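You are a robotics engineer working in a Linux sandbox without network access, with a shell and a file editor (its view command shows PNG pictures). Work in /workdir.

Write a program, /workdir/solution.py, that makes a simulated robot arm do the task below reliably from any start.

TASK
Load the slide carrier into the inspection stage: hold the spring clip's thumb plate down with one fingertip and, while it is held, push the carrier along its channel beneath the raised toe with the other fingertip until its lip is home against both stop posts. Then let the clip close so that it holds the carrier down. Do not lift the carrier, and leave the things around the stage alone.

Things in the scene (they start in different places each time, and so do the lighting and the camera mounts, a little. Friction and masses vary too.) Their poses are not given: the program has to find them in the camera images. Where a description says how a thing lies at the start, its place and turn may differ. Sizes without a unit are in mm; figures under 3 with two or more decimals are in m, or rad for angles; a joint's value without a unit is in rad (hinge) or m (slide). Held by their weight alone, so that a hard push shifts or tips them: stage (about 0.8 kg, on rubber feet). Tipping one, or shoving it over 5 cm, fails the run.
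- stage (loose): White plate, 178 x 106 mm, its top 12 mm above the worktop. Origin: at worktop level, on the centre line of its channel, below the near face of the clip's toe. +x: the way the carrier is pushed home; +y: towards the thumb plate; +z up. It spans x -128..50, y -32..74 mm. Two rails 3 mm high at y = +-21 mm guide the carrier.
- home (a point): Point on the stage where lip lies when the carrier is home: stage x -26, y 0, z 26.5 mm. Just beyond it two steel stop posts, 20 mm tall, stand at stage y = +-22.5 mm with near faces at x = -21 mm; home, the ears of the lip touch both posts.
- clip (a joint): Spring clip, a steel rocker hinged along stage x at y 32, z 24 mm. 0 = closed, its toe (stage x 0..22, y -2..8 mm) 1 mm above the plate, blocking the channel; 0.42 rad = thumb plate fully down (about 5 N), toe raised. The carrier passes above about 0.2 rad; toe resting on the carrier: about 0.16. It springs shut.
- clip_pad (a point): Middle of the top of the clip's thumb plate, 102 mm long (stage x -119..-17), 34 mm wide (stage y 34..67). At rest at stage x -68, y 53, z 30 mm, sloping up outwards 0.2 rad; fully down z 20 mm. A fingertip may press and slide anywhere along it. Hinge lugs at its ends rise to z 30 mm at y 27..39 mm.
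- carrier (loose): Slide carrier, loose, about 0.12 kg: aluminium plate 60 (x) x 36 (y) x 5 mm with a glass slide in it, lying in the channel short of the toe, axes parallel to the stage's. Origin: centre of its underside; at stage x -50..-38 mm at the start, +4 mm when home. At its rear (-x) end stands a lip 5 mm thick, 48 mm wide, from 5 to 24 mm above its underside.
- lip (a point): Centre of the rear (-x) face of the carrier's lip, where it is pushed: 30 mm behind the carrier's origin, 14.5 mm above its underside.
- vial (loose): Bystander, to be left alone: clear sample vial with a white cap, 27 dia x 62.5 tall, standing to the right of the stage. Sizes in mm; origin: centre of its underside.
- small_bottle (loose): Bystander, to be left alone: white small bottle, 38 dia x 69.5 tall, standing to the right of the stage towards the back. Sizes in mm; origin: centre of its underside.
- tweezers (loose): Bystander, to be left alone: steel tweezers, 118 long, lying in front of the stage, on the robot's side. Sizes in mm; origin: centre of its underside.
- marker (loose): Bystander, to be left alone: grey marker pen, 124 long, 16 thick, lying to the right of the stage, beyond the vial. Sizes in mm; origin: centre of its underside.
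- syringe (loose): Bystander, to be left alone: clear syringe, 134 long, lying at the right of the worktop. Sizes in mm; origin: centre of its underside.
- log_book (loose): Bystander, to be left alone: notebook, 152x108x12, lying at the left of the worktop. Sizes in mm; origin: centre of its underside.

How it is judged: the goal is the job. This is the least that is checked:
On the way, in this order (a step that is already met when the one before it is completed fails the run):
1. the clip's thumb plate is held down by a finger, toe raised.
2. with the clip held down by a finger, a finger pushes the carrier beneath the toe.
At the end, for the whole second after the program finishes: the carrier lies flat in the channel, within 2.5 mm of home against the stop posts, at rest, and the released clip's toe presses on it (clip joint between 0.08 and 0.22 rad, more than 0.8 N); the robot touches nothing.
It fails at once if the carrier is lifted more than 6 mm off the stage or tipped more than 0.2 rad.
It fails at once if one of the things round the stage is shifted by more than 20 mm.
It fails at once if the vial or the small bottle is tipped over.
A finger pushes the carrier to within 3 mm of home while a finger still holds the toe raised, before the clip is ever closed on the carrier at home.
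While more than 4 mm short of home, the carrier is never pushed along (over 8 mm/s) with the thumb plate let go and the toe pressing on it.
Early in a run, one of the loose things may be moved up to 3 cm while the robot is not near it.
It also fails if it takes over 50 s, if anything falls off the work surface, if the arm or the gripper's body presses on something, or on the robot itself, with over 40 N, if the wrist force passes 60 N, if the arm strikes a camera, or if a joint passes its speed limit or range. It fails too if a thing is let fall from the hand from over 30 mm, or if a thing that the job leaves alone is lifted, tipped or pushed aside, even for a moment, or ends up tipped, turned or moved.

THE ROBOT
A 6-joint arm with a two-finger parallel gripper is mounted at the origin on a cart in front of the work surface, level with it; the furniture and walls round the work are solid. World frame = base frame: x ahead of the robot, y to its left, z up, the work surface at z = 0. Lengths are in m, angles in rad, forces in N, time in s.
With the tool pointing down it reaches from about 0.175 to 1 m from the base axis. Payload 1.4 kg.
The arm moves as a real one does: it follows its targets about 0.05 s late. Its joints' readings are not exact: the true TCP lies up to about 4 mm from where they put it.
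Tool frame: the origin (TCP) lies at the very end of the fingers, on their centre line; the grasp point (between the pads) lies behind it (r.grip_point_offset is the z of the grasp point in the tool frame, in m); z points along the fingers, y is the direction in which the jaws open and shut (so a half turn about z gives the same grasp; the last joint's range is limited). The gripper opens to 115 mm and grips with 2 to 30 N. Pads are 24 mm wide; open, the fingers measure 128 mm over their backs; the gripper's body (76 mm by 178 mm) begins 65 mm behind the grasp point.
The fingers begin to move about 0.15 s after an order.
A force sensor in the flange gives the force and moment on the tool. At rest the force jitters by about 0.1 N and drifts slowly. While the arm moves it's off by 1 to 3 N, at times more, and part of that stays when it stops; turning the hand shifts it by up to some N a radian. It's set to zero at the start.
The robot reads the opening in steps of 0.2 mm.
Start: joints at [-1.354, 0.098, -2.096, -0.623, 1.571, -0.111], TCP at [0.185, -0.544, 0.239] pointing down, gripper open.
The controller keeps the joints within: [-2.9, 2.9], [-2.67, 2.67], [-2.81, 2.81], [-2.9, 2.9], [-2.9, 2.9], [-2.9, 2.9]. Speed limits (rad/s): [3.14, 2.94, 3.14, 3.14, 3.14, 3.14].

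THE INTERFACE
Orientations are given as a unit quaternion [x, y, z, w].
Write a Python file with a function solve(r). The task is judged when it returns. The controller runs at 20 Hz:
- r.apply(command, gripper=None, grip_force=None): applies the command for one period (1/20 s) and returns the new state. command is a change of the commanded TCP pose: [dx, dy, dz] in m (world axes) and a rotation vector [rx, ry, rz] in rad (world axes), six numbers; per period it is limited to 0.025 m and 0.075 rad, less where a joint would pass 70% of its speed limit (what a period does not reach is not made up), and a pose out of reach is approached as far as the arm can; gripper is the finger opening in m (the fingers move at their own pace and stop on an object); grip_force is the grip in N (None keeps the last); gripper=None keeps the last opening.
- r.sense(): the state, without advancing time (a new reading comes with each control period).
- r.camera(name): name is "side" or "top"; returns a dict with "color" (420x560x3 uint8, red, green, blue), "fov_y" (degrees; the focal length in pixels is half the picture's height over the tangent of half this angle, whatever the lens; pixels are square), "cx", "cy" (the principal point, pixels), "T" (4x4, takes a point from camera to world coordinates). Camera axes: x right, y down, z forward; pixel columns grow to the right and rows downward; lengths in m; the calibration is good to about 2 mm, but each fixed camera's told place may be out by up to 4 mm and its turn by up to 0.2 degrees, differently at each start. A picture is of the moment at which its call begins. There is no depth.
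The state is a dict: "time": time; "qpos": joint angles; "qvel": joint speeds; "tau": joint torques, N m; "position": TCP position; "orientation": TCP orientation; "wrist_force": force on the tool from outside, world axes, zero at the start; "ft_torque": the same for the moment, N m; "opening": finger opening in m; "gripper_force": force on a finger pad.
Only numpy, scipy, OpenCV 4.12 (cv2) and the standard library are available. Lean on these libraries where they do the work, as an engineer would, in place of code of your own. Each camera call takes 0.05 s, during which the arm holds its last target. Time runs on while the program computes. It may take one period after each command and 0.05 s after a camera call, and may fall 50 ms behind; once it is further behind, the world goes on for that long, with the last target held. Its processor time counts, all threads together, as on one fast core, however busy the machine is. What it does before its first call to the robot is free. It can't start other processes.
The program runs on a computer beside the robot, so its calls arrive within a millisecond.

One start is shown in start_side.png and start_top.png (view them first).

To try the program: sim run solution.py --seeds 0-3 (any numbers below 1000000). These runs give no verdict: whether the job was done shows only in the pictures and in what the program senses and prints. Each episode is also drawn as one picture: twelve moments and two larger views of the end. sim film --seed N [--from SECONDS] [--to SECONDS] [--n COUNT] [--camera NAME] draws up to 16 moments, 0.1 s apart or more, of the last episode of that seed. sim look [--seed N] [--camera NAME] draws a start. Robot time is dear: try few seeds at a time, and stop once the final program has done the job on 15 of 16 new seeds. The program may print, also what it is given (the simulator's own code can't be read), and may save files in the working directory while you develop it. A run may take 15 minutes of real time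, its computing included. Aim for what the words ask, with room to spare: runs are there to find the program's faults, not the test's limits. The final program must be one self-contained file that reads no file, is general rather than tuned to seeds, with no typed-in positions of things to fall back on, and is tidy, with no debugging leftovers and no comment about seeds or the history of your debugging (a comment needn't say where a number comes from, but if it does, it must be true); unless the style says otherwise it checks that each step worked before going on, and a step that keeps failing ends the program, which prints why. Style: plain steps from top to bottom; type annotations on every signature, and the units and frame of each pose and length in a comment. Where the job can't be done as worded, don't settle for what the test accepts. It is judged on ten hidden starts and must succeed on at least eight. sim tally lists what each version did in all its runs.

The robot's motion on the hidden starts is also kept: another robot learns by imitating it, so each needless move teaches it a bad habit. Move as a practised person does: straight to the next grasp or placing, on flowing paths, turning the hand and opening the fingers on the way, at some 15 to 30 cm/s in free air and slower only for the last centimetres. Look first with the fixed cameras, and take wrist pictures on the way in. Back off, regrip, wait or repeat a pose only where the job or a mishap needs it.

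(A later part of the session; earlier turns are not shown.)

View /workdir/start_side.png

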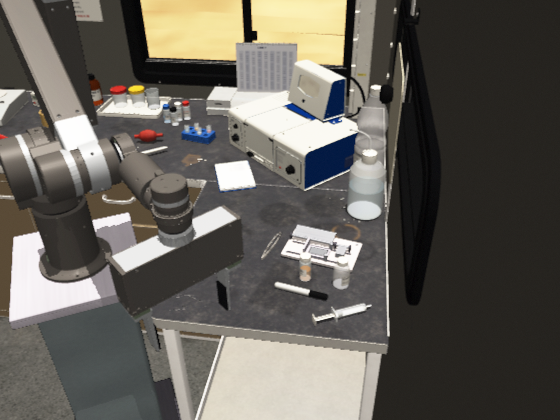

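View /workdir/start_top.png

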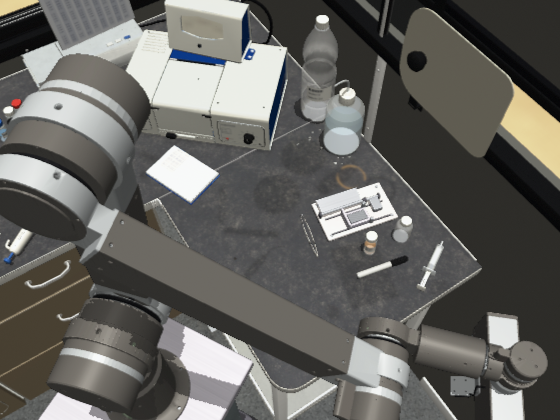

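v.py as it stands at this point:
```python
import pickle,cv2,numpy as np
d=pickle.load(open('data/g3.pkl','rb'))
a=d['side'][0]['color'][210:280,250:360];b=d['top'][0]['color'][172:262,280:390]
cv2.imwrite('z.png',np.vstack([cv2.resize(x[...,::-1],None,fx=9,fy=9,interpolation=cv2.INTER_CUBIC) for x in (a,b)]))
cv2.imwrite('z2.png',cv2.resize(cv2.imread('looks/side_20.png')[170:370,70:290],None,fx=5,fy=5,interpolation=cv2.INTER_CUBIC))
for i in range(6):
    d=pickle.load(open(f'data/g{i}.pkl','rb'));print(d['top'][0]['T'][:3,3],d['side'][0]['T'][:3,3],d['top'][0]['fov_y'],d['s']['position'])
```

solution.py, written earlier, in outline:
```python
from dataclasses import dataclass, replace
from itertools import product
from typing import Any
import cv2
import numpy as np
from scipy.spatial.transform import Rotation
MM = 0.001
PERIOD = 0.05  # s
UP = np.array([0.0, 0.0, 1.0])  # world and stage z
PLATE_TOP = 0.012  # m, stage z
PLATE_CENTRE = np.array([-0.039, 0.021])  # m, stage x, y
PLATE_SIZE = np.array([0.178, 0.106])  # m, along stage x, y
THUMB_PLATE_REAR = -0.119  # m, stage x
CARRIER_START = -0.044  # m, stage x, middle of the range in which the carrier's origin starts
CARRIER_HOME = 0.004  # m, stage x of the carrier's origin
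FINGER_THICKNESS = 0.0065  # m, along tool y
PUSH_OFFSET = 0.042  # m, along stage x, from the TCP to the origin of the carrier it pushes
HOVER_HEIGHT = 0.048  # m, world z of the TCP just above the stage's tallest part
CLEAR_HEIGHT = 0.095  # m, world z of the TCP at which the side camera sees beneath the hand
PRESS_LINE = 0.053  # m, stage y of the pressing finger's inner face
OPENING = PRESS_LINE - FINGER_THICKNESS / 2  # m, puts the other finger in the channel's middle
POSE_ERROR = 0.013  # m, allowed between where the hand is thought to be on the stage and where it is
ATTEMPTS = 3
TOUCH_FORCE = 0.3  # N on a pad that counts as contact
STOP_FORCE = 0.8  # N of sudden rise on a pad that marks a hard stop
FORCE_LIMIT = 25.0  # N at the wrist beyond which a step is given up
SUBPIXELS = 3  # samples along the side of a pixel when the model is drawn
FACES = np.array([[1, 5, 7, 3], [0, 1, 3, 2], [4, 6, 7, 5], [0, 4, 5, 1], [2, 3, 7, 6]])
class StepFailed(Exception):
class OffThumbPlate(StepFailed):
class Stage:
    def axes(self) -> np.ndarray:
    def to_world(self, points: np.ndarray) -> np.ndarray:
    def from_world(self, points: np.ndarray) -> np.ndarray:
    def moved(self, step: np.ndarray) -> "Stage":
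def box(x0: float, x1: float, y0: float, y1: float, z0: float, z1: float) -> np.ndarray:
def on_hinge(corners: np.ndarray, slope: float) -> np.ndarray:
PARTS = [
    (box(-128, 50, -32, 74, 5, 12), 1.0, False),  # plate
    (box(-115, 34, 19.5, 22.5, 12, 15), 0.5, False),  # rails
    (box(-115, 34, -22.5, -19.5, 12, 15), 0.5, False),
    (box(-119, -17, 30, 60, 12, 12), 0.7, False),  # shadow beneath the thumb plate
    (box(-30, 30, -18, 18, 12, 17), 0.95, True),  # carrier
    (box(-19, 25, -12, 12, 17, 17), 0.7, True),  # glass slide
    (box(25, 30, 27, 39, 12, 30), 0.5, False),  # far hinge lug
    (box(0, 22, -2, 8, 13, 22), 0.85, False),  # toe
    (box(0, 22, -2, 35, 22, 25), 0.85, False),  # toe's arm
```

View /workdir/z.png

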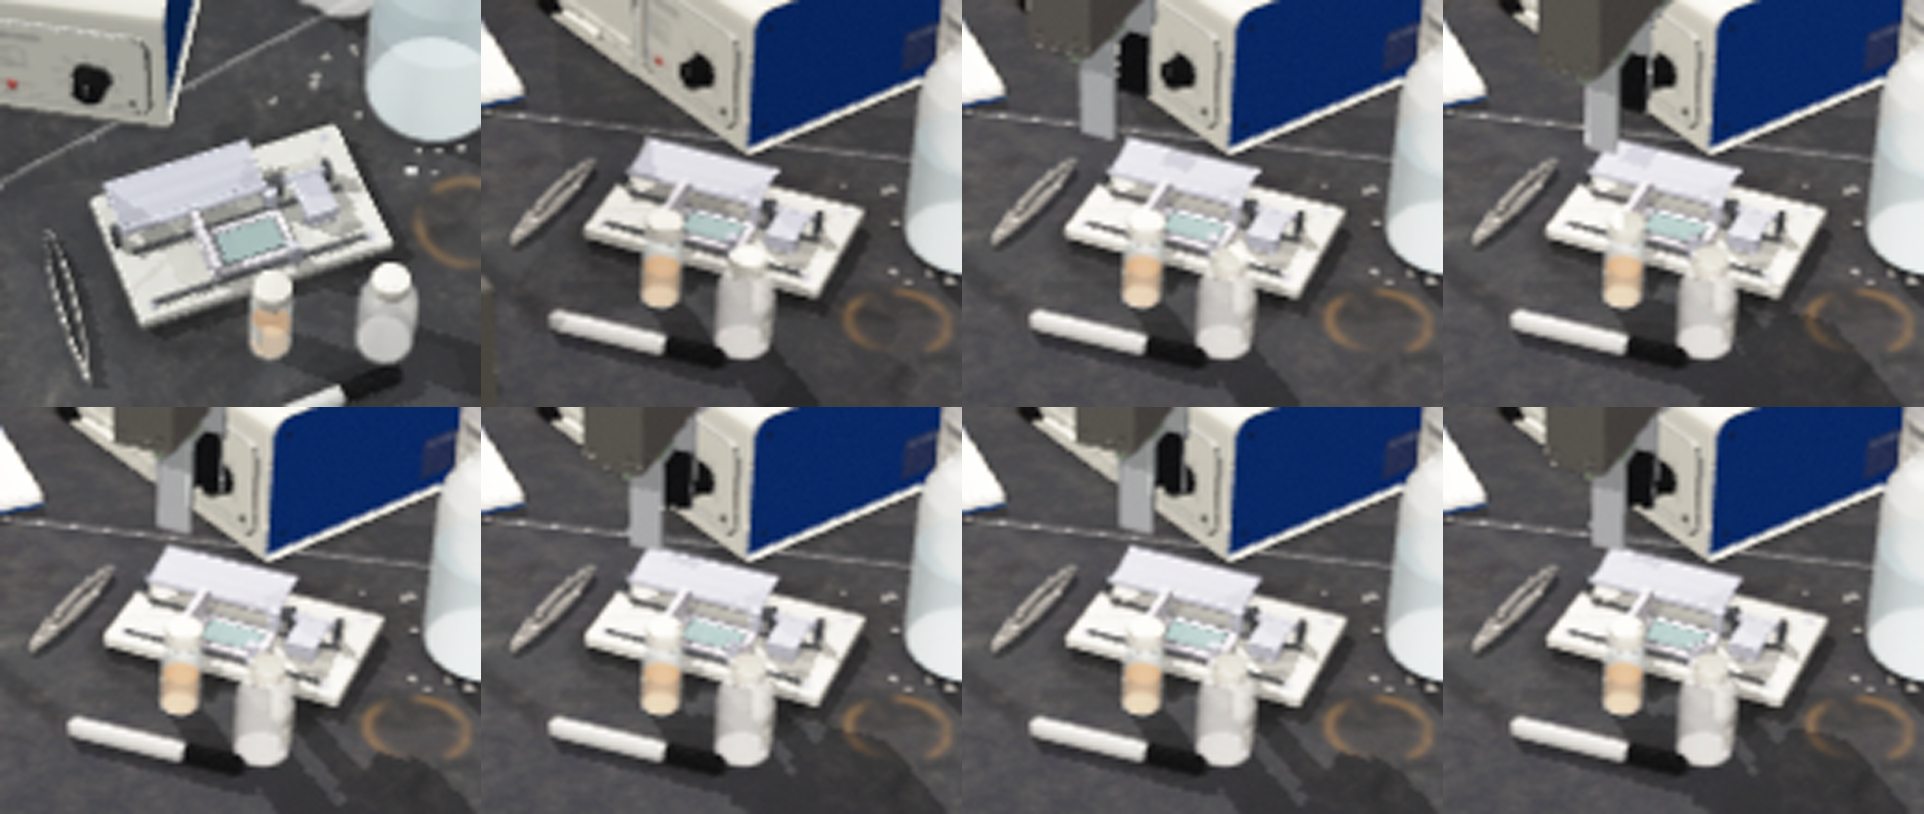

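```bash
cd /workdir; cat > v.py <<'E'
import pickle
from solution import *
rows=[]
for f in('11612177','10711212'):
    d=pickle.load(open(f'runs/{f}.pkl','rb'));st=Stage(*d['notes']['stage']);print(st);row=[]
    for n,v,s in d['pics'][:2]:
        x0,y0=(150,0) if n=='top' else (200,50)
        im=cv2.resize(v['color'][y0:y0+190,x0:x0+230,::-1],None,fx=4,fy=4,interpolation=cv2.INTER_CUBIC);row.append(im)
    rows.append(np.hstack(row))
cv2.imwrite('z.png',np.vstack(rows))
E
python3 v.py; sim film --seed 52 --from 4.9 --to 5.2 --n 4 --camera top
```

View /workdir/z.png

```text
Stage(xy=array([ 0.60438227, -0.06031654]), yaw=np.float64(-0.7476105973560165), carrier=np.float64(-0.0432023421600461))
Stage(xy=array([ 0.56006503, -0.03881876]), yaw=np.float64(-0.7385727436531138), carrier=np.float64(-0.04013505233824253))
picture: /workdir/pics/part_0_52.png
```

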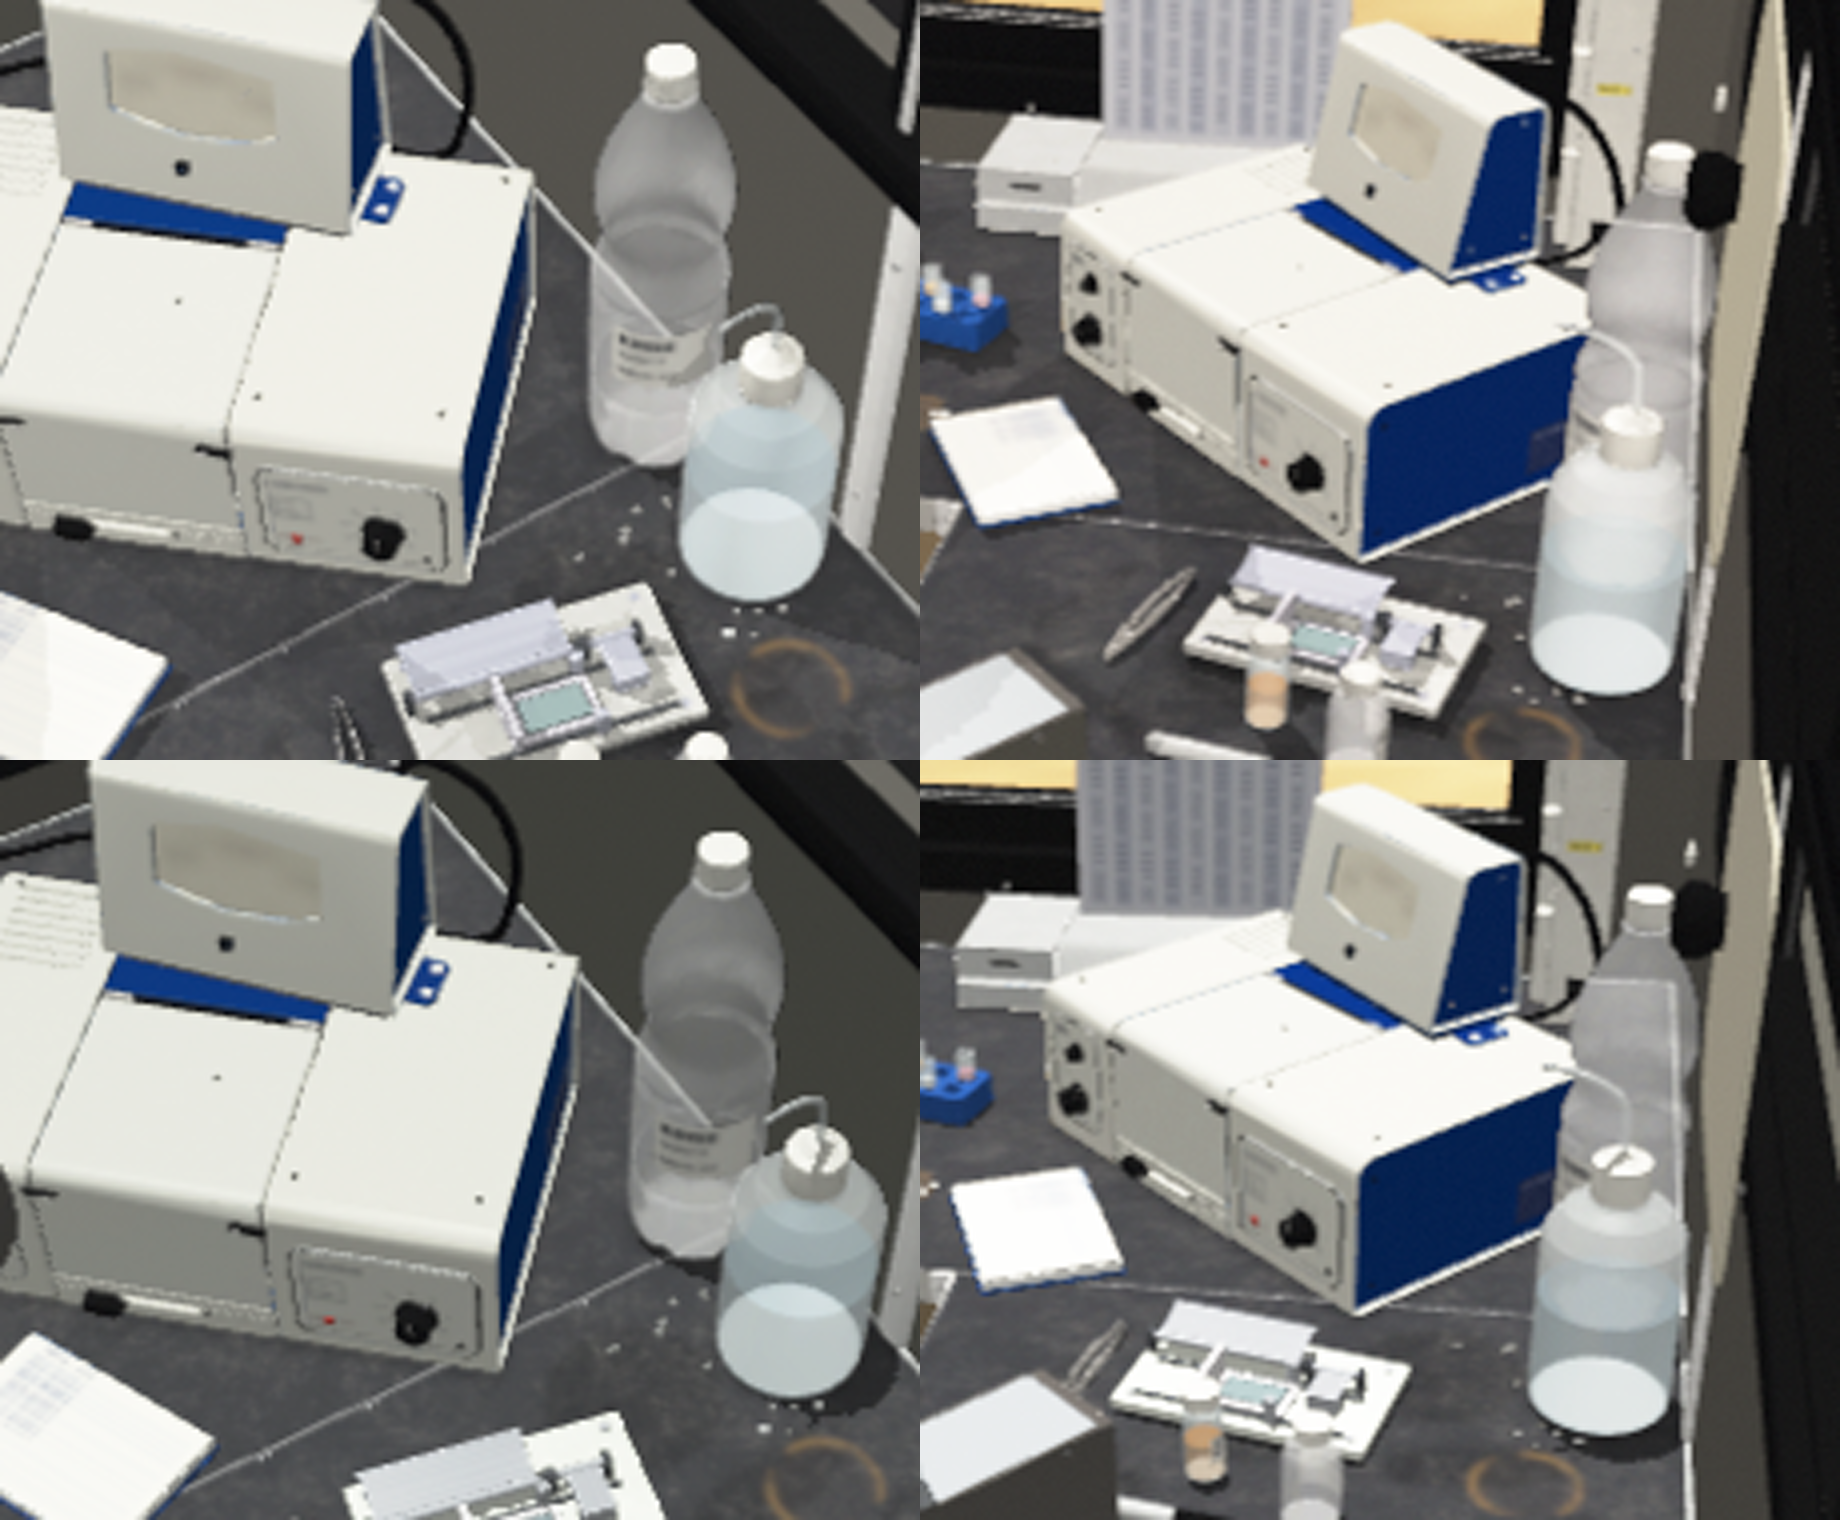

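```bash
cd /workdir; cat > v.py <<'E'
import pickle,glob
from solution import *
from scipy.optimize import least_squares
pts={'11612177':dict(bot=((470,582),(1362,560)),top=((467,460),(1372,405)),back=((532,172),(1592,325)),wb=((752,545),(1602,648)),cap=((772,352),(1633,420)),knob=((380,540),(1300,475))),
'10711212':dict(bot=((502,1368),(1356,1314)),top=((503,1245),(1362,1160)),back=((578,958),(1578,1070)),wb=((790,1342),(1597,1390)),cap=((817,1148),(1622,1162)),knob=((413,1325),(1293,1232)))}
for k,f in enumerate(pts):
    d=pickle.load(open(f'runs/{f}.pkl','rb'));st=Stage(*d['notes']['stage'])
    for n,(a,b) in pts[f].items():
        a=(np.array(a)-[0,760*k]+.5)/4-.5+[150,0];b=(np.array(b)-[920,760*k]+.5)/4-.5+[200,50]
        r=least_squares(lambda p:np.r_[project(d['pics'][0][1],p)-a,project(d['pics'][1][1],p)-b],[.6,0,0]);print(n,(r.x*1e3).round(),(st.from_world(r.x)*1e3).round(),round(r.cost,1))
for f in glob.glob('runs/*'):
    d=pickle.load(open(f,'rb'));st=Stage(*d['notes']['stage']);print(f,(st.xy*1e3).round(),round(np.degrees(st.yaw)))
E
python3 v.py
```

```text
bot [641.  57.  12.] [-54. 111.  12.] 1.6
top [638.  53. 138.] [-52. 106. 138.] 3.0
back [850. 124. 139.] [ 55. 302. 139.] 10.2
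wb [751. -90.  11.] [128.  78.  11.] 3.7
cap [754. -87. 185.] [128.  82. 185.] 1.1
knob [610. 103.  62.] [-107.  124.   62.] 0.7
bot [640.  61.  11.] [ -8. 127.  11.] 2.2
top [639.  57. 135.] [ -6. 124. 135.] 1.2
back [851. 125. 141.] [104. 317. 141.] 26.5
wb [747. -90.  12.] [173.  88.  12.] 0.5
cap [752. -86. 183.] [174.  94. 183.] 2.8
knob [610. 105.  61.] [-60. 140.  61.] 2.4
runs/11675187.pkl [ 558. -155.] 1
runs/13533454.pkl [470.   9.] -39
runs/10303955.pkl [489. -48.] -31
runs/10486067.pkl [ 566. -189.] -11
runs/09931557.pkl [ 602. -161.] -14
runs/12034370.pkl [ 524. -119.] -38
runs/11612177.pkl [604. -60.] -43
runs/10308240.pkl [ 567. -158.] -39
runs/10711212.pkl [560. -39.] -42
runs/10486234.pkl [ 544. -113.] 9
```

```bash
cd /workdir; time (for s in $(seq 80 259); do f=$(sim look --seed $s --camera top | cut -d' ' -f2); mv $f looks/top_$s.png; done)
cat > dist.py <<'E'
import pickle,glob
from solution import *
d=pickle.load(open('data/g5.pkl','rb'));ref=d['top'][0];sift=cv2.SIFT_create(contrastThreshold=.01)
P=np.array([[.3,-.45],[.8,-.45],[.8,-.14],[.68,-.14],[.68,.05],[.64,.07],[.53,.4],[.5,.4],[.55,.12],[.3,.1]])
m=np.zeros((420,560),np.uint8);cv2.fillPoly(m,[project(ref,np.c_[P,P[:,0]*0]).astype(np.int32)],1);m=cv2.dilate(m,np.ones((25,25)))
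k0,d0=sift.detectAndCompute(ref['color'],m);out={}
for i in range(260):
    im=cv2.imread(f'looks/top_{i}.png')[...,::-1].copy();k,dd=sift.detectAndCompute(im,None)
    g=[a for a,b in cv2.BFMatcher().knnMatch(d0,dd,k=2) if a.distance<.8*b.distance]
    H,inl=cv2.estimateAffine2D(np.float32([k[a.trainIdx].pt for a in g]),np.float32([k0[a.queryIdx].pt for a in g]),ransacReprojThreshold=1.5)
    v=dict(ref,color=cv2.warpAffine(im,H,(560,420),flags=cv2.INTER_CUBIC,borderMode=cv2.BORDER_REPLICATE))
    try: t=fit_stage(v,search_stage(v),d['s'])
    except StepFailed as e: print(i,e);continue
    out[i]=(t.xy,t.yaw,t.carrier,v)
    if i in(0,1,52,18):print(i,t,inl.sum())
pickle.dump(out,open('dist.pkl','wb'))
A=np.array([[*o[0]*1e3,np.degrees(o[1]),o[2]*1e3] for o in out.values()]);print(A.min(0),A.max(0))
E
python3 dist.py
cat > clr.py <<'E'
import pickle
from solution import *
out=pickle.load(open('dist.pkl','rb'))
c=np.array([.640,.057]);u=np.array([np.cos(.35),np.sin(.35)]);w=np.array([-u[1],u[0]])
g=np.array(list(product(np.linspace(-.038,.038,20),np.linspace(-.089,.089,45),(.0765,.1,.12))))
def clear(st,car,psi,th=0,gap=0):
    psi,th=np.radians([psi,th]);R=Rotation.from_euler('yz',[-th,psi]);s=.056/np.cos(psi)
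    tcp=np.array([car-.03-gap,0,0])-R.apply([.012,-s/2,0])*[1,0,0]+[0,.028,.021+.012*np.sin(th)]
    p=st.to_world(R.apply(g)+tcp);p=p[p[:,2]<.142,:2];a=-(p-c)@u;b=-(p-c)@w
    return 1e3*min(np.where((a>0)&(b>0),np.hypot(a,b),np.maximum(a,b)).min(),(np.linalg.norm(p-[.75,-.088],axis=1)-.048).min())
if __name__=='__main__':
  R=[]
  for i,o in out.items():
    st=Stage(*o[:3]);R.append([i,*st.xy*1e3,np.degrees(st.yaw),st.carrier*1e3]+[clear(st,st.carrier,p,0,.013) for p in(0,20)]+[clear(st,.004,*p) for p in((0,),(20,),(30,),(45,),(0,30),(15,30))])
  R=np.array(R);np.set_printoptions(linewidth=200);print(R[R[:,7].argsort()][:36].round().astype(int))
E
python3 clr.py
```

```text
0 Stage(xy=array([ 0.55629727, -0.0401395 ]), yaw=np.float64(-0.7393378985736322), carrier=np.float64(-0.03987823992595076)) 99
1 Stage(xy=array([ 0.54293997, -0.1164492 ]), yaw=np.float64(0.1500595507134634), carrier=np.float64(-0.04604525410383939)) 113
18 Stage(xy=array([0.4694821, 0.0016418]), yaw=np.float64(-0.6757607036892129), carrier=np.float64(-0.03784516747295855)) 96
52 Stage(xy=array([ 0.60009392, -0.06121665]), yaw=np.float64(-0.751424691944177), carrier=np.float64(-0.04322221289388835)) 55
[ 456.31145419 -294.2764034   -43.05346347  -49.74572663] [630.94282336  52.05800201  10.83246342 -37.84516747]
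[[ 204  614  -52  -31  -49   11   32   -7  -10    5   31   -4   18]
 [  54  619  -44  -12  -48   49   81   -7   25   44   60   29   56]
 [ 231  628  -57  -21  -43   19   46   -4    1   18   44    5   31]
 [  13  585  -43  -29  -49   41   63   -2   20   35   62   25   48]
 [  52  600  -61  -43  -43    1   13   -2   -5   -4   18   -2   10]
 [ 140  594  -58  -31  -42   29   49    5   12   26   53   18   40]
 [ 227  581  -33  -23  -40   48   74    7   32   48   75   37   62]
 [ 125  568  -40  -33  -49   46   65    7   26   40   65   32   53]
 [ 250  597  -62  -31  -49   32   53    7   11   26   52   17   39]
 [ 200  615  -76  -34  -44   11   30    8    4    7   33    8   21]
 [  59  588  -56  -23  -47   55   81    8   33   50   77   38   63]
 [   0  556  -40  -42  -40   35   47   11   21   32   53   28   45]
 [ 105  591  -43  -16  -45   62   92   12   42   60   78   46   73]
 [  33  613  -76  -29  -43   21   43   12    4   19   46   12   32]
 [  57  600  -69  -25  -44   42   66   14   23   39   67   28   52]
 [ 104  560  -48  -36  -45   48   65   15   30   43   67   36   57]
 [  96  599  -76  -16  -44   63   93   22   44   62   79   48   75]
 [  86  599  -77  -23  -46   50   75   22   30   46   74   35   59]
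 [  58  548  -30  -32  -40   59   79   24   44   58   84   50   72]
 [  92  586  -74  -25  -49   59   84   24   37   53   82   42   66]
 [ 191  572  -56  -21  -42   70   96   25   52   69   94   57   82]
 [ 235  619 -224  -38  -40   57   87   26   41   58   86   46   71]
 [  55  592  -81  -31  -44   40   61   26   22   36   63   29   50]
 [ 119  597  -88  -35  -41   27   44   26   20   24   49   26   38]
 [ 233  565  -30  -19  -48   76  104   26   54   71   92   58   84]
 [ 199  535  -19  -36  -43   61   78   27   45   57   82   51   71]
 [ 205  618 -153  -33  -44   72   65   28   63   72   71   70   80]
 [ 183  591  -91  -39  -41   29   41   28   24   23   46   28   37]
 [ 146  626 -171  -25  -45   92   91   30   65   76   83   72  100]
 [ 174  562  -44  -21  -48   80  107   31   58   75   99   62   88]
 [ 130  593  -84  -21  -41   59   86   32   42   59   86   47   72]
 [ 245  577  -84  -37  -44   42   59   34   27   38   62   34   52]
 [ 209  590 -191  -43  -48   84   95   35   60   79  103   64   92]
 [ 232  525   15  -29  -45   76   98   35   57   72   99   62   85]
 [ 154  548  -62  -32  -40   69   89   36   55   68   94   60   82]
 [  28  551  -69  -41  -49   56   69   36   37   48   70   44   62]]

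real	6m44.018s
user	0m5.343s
sys	0m1.464s
```

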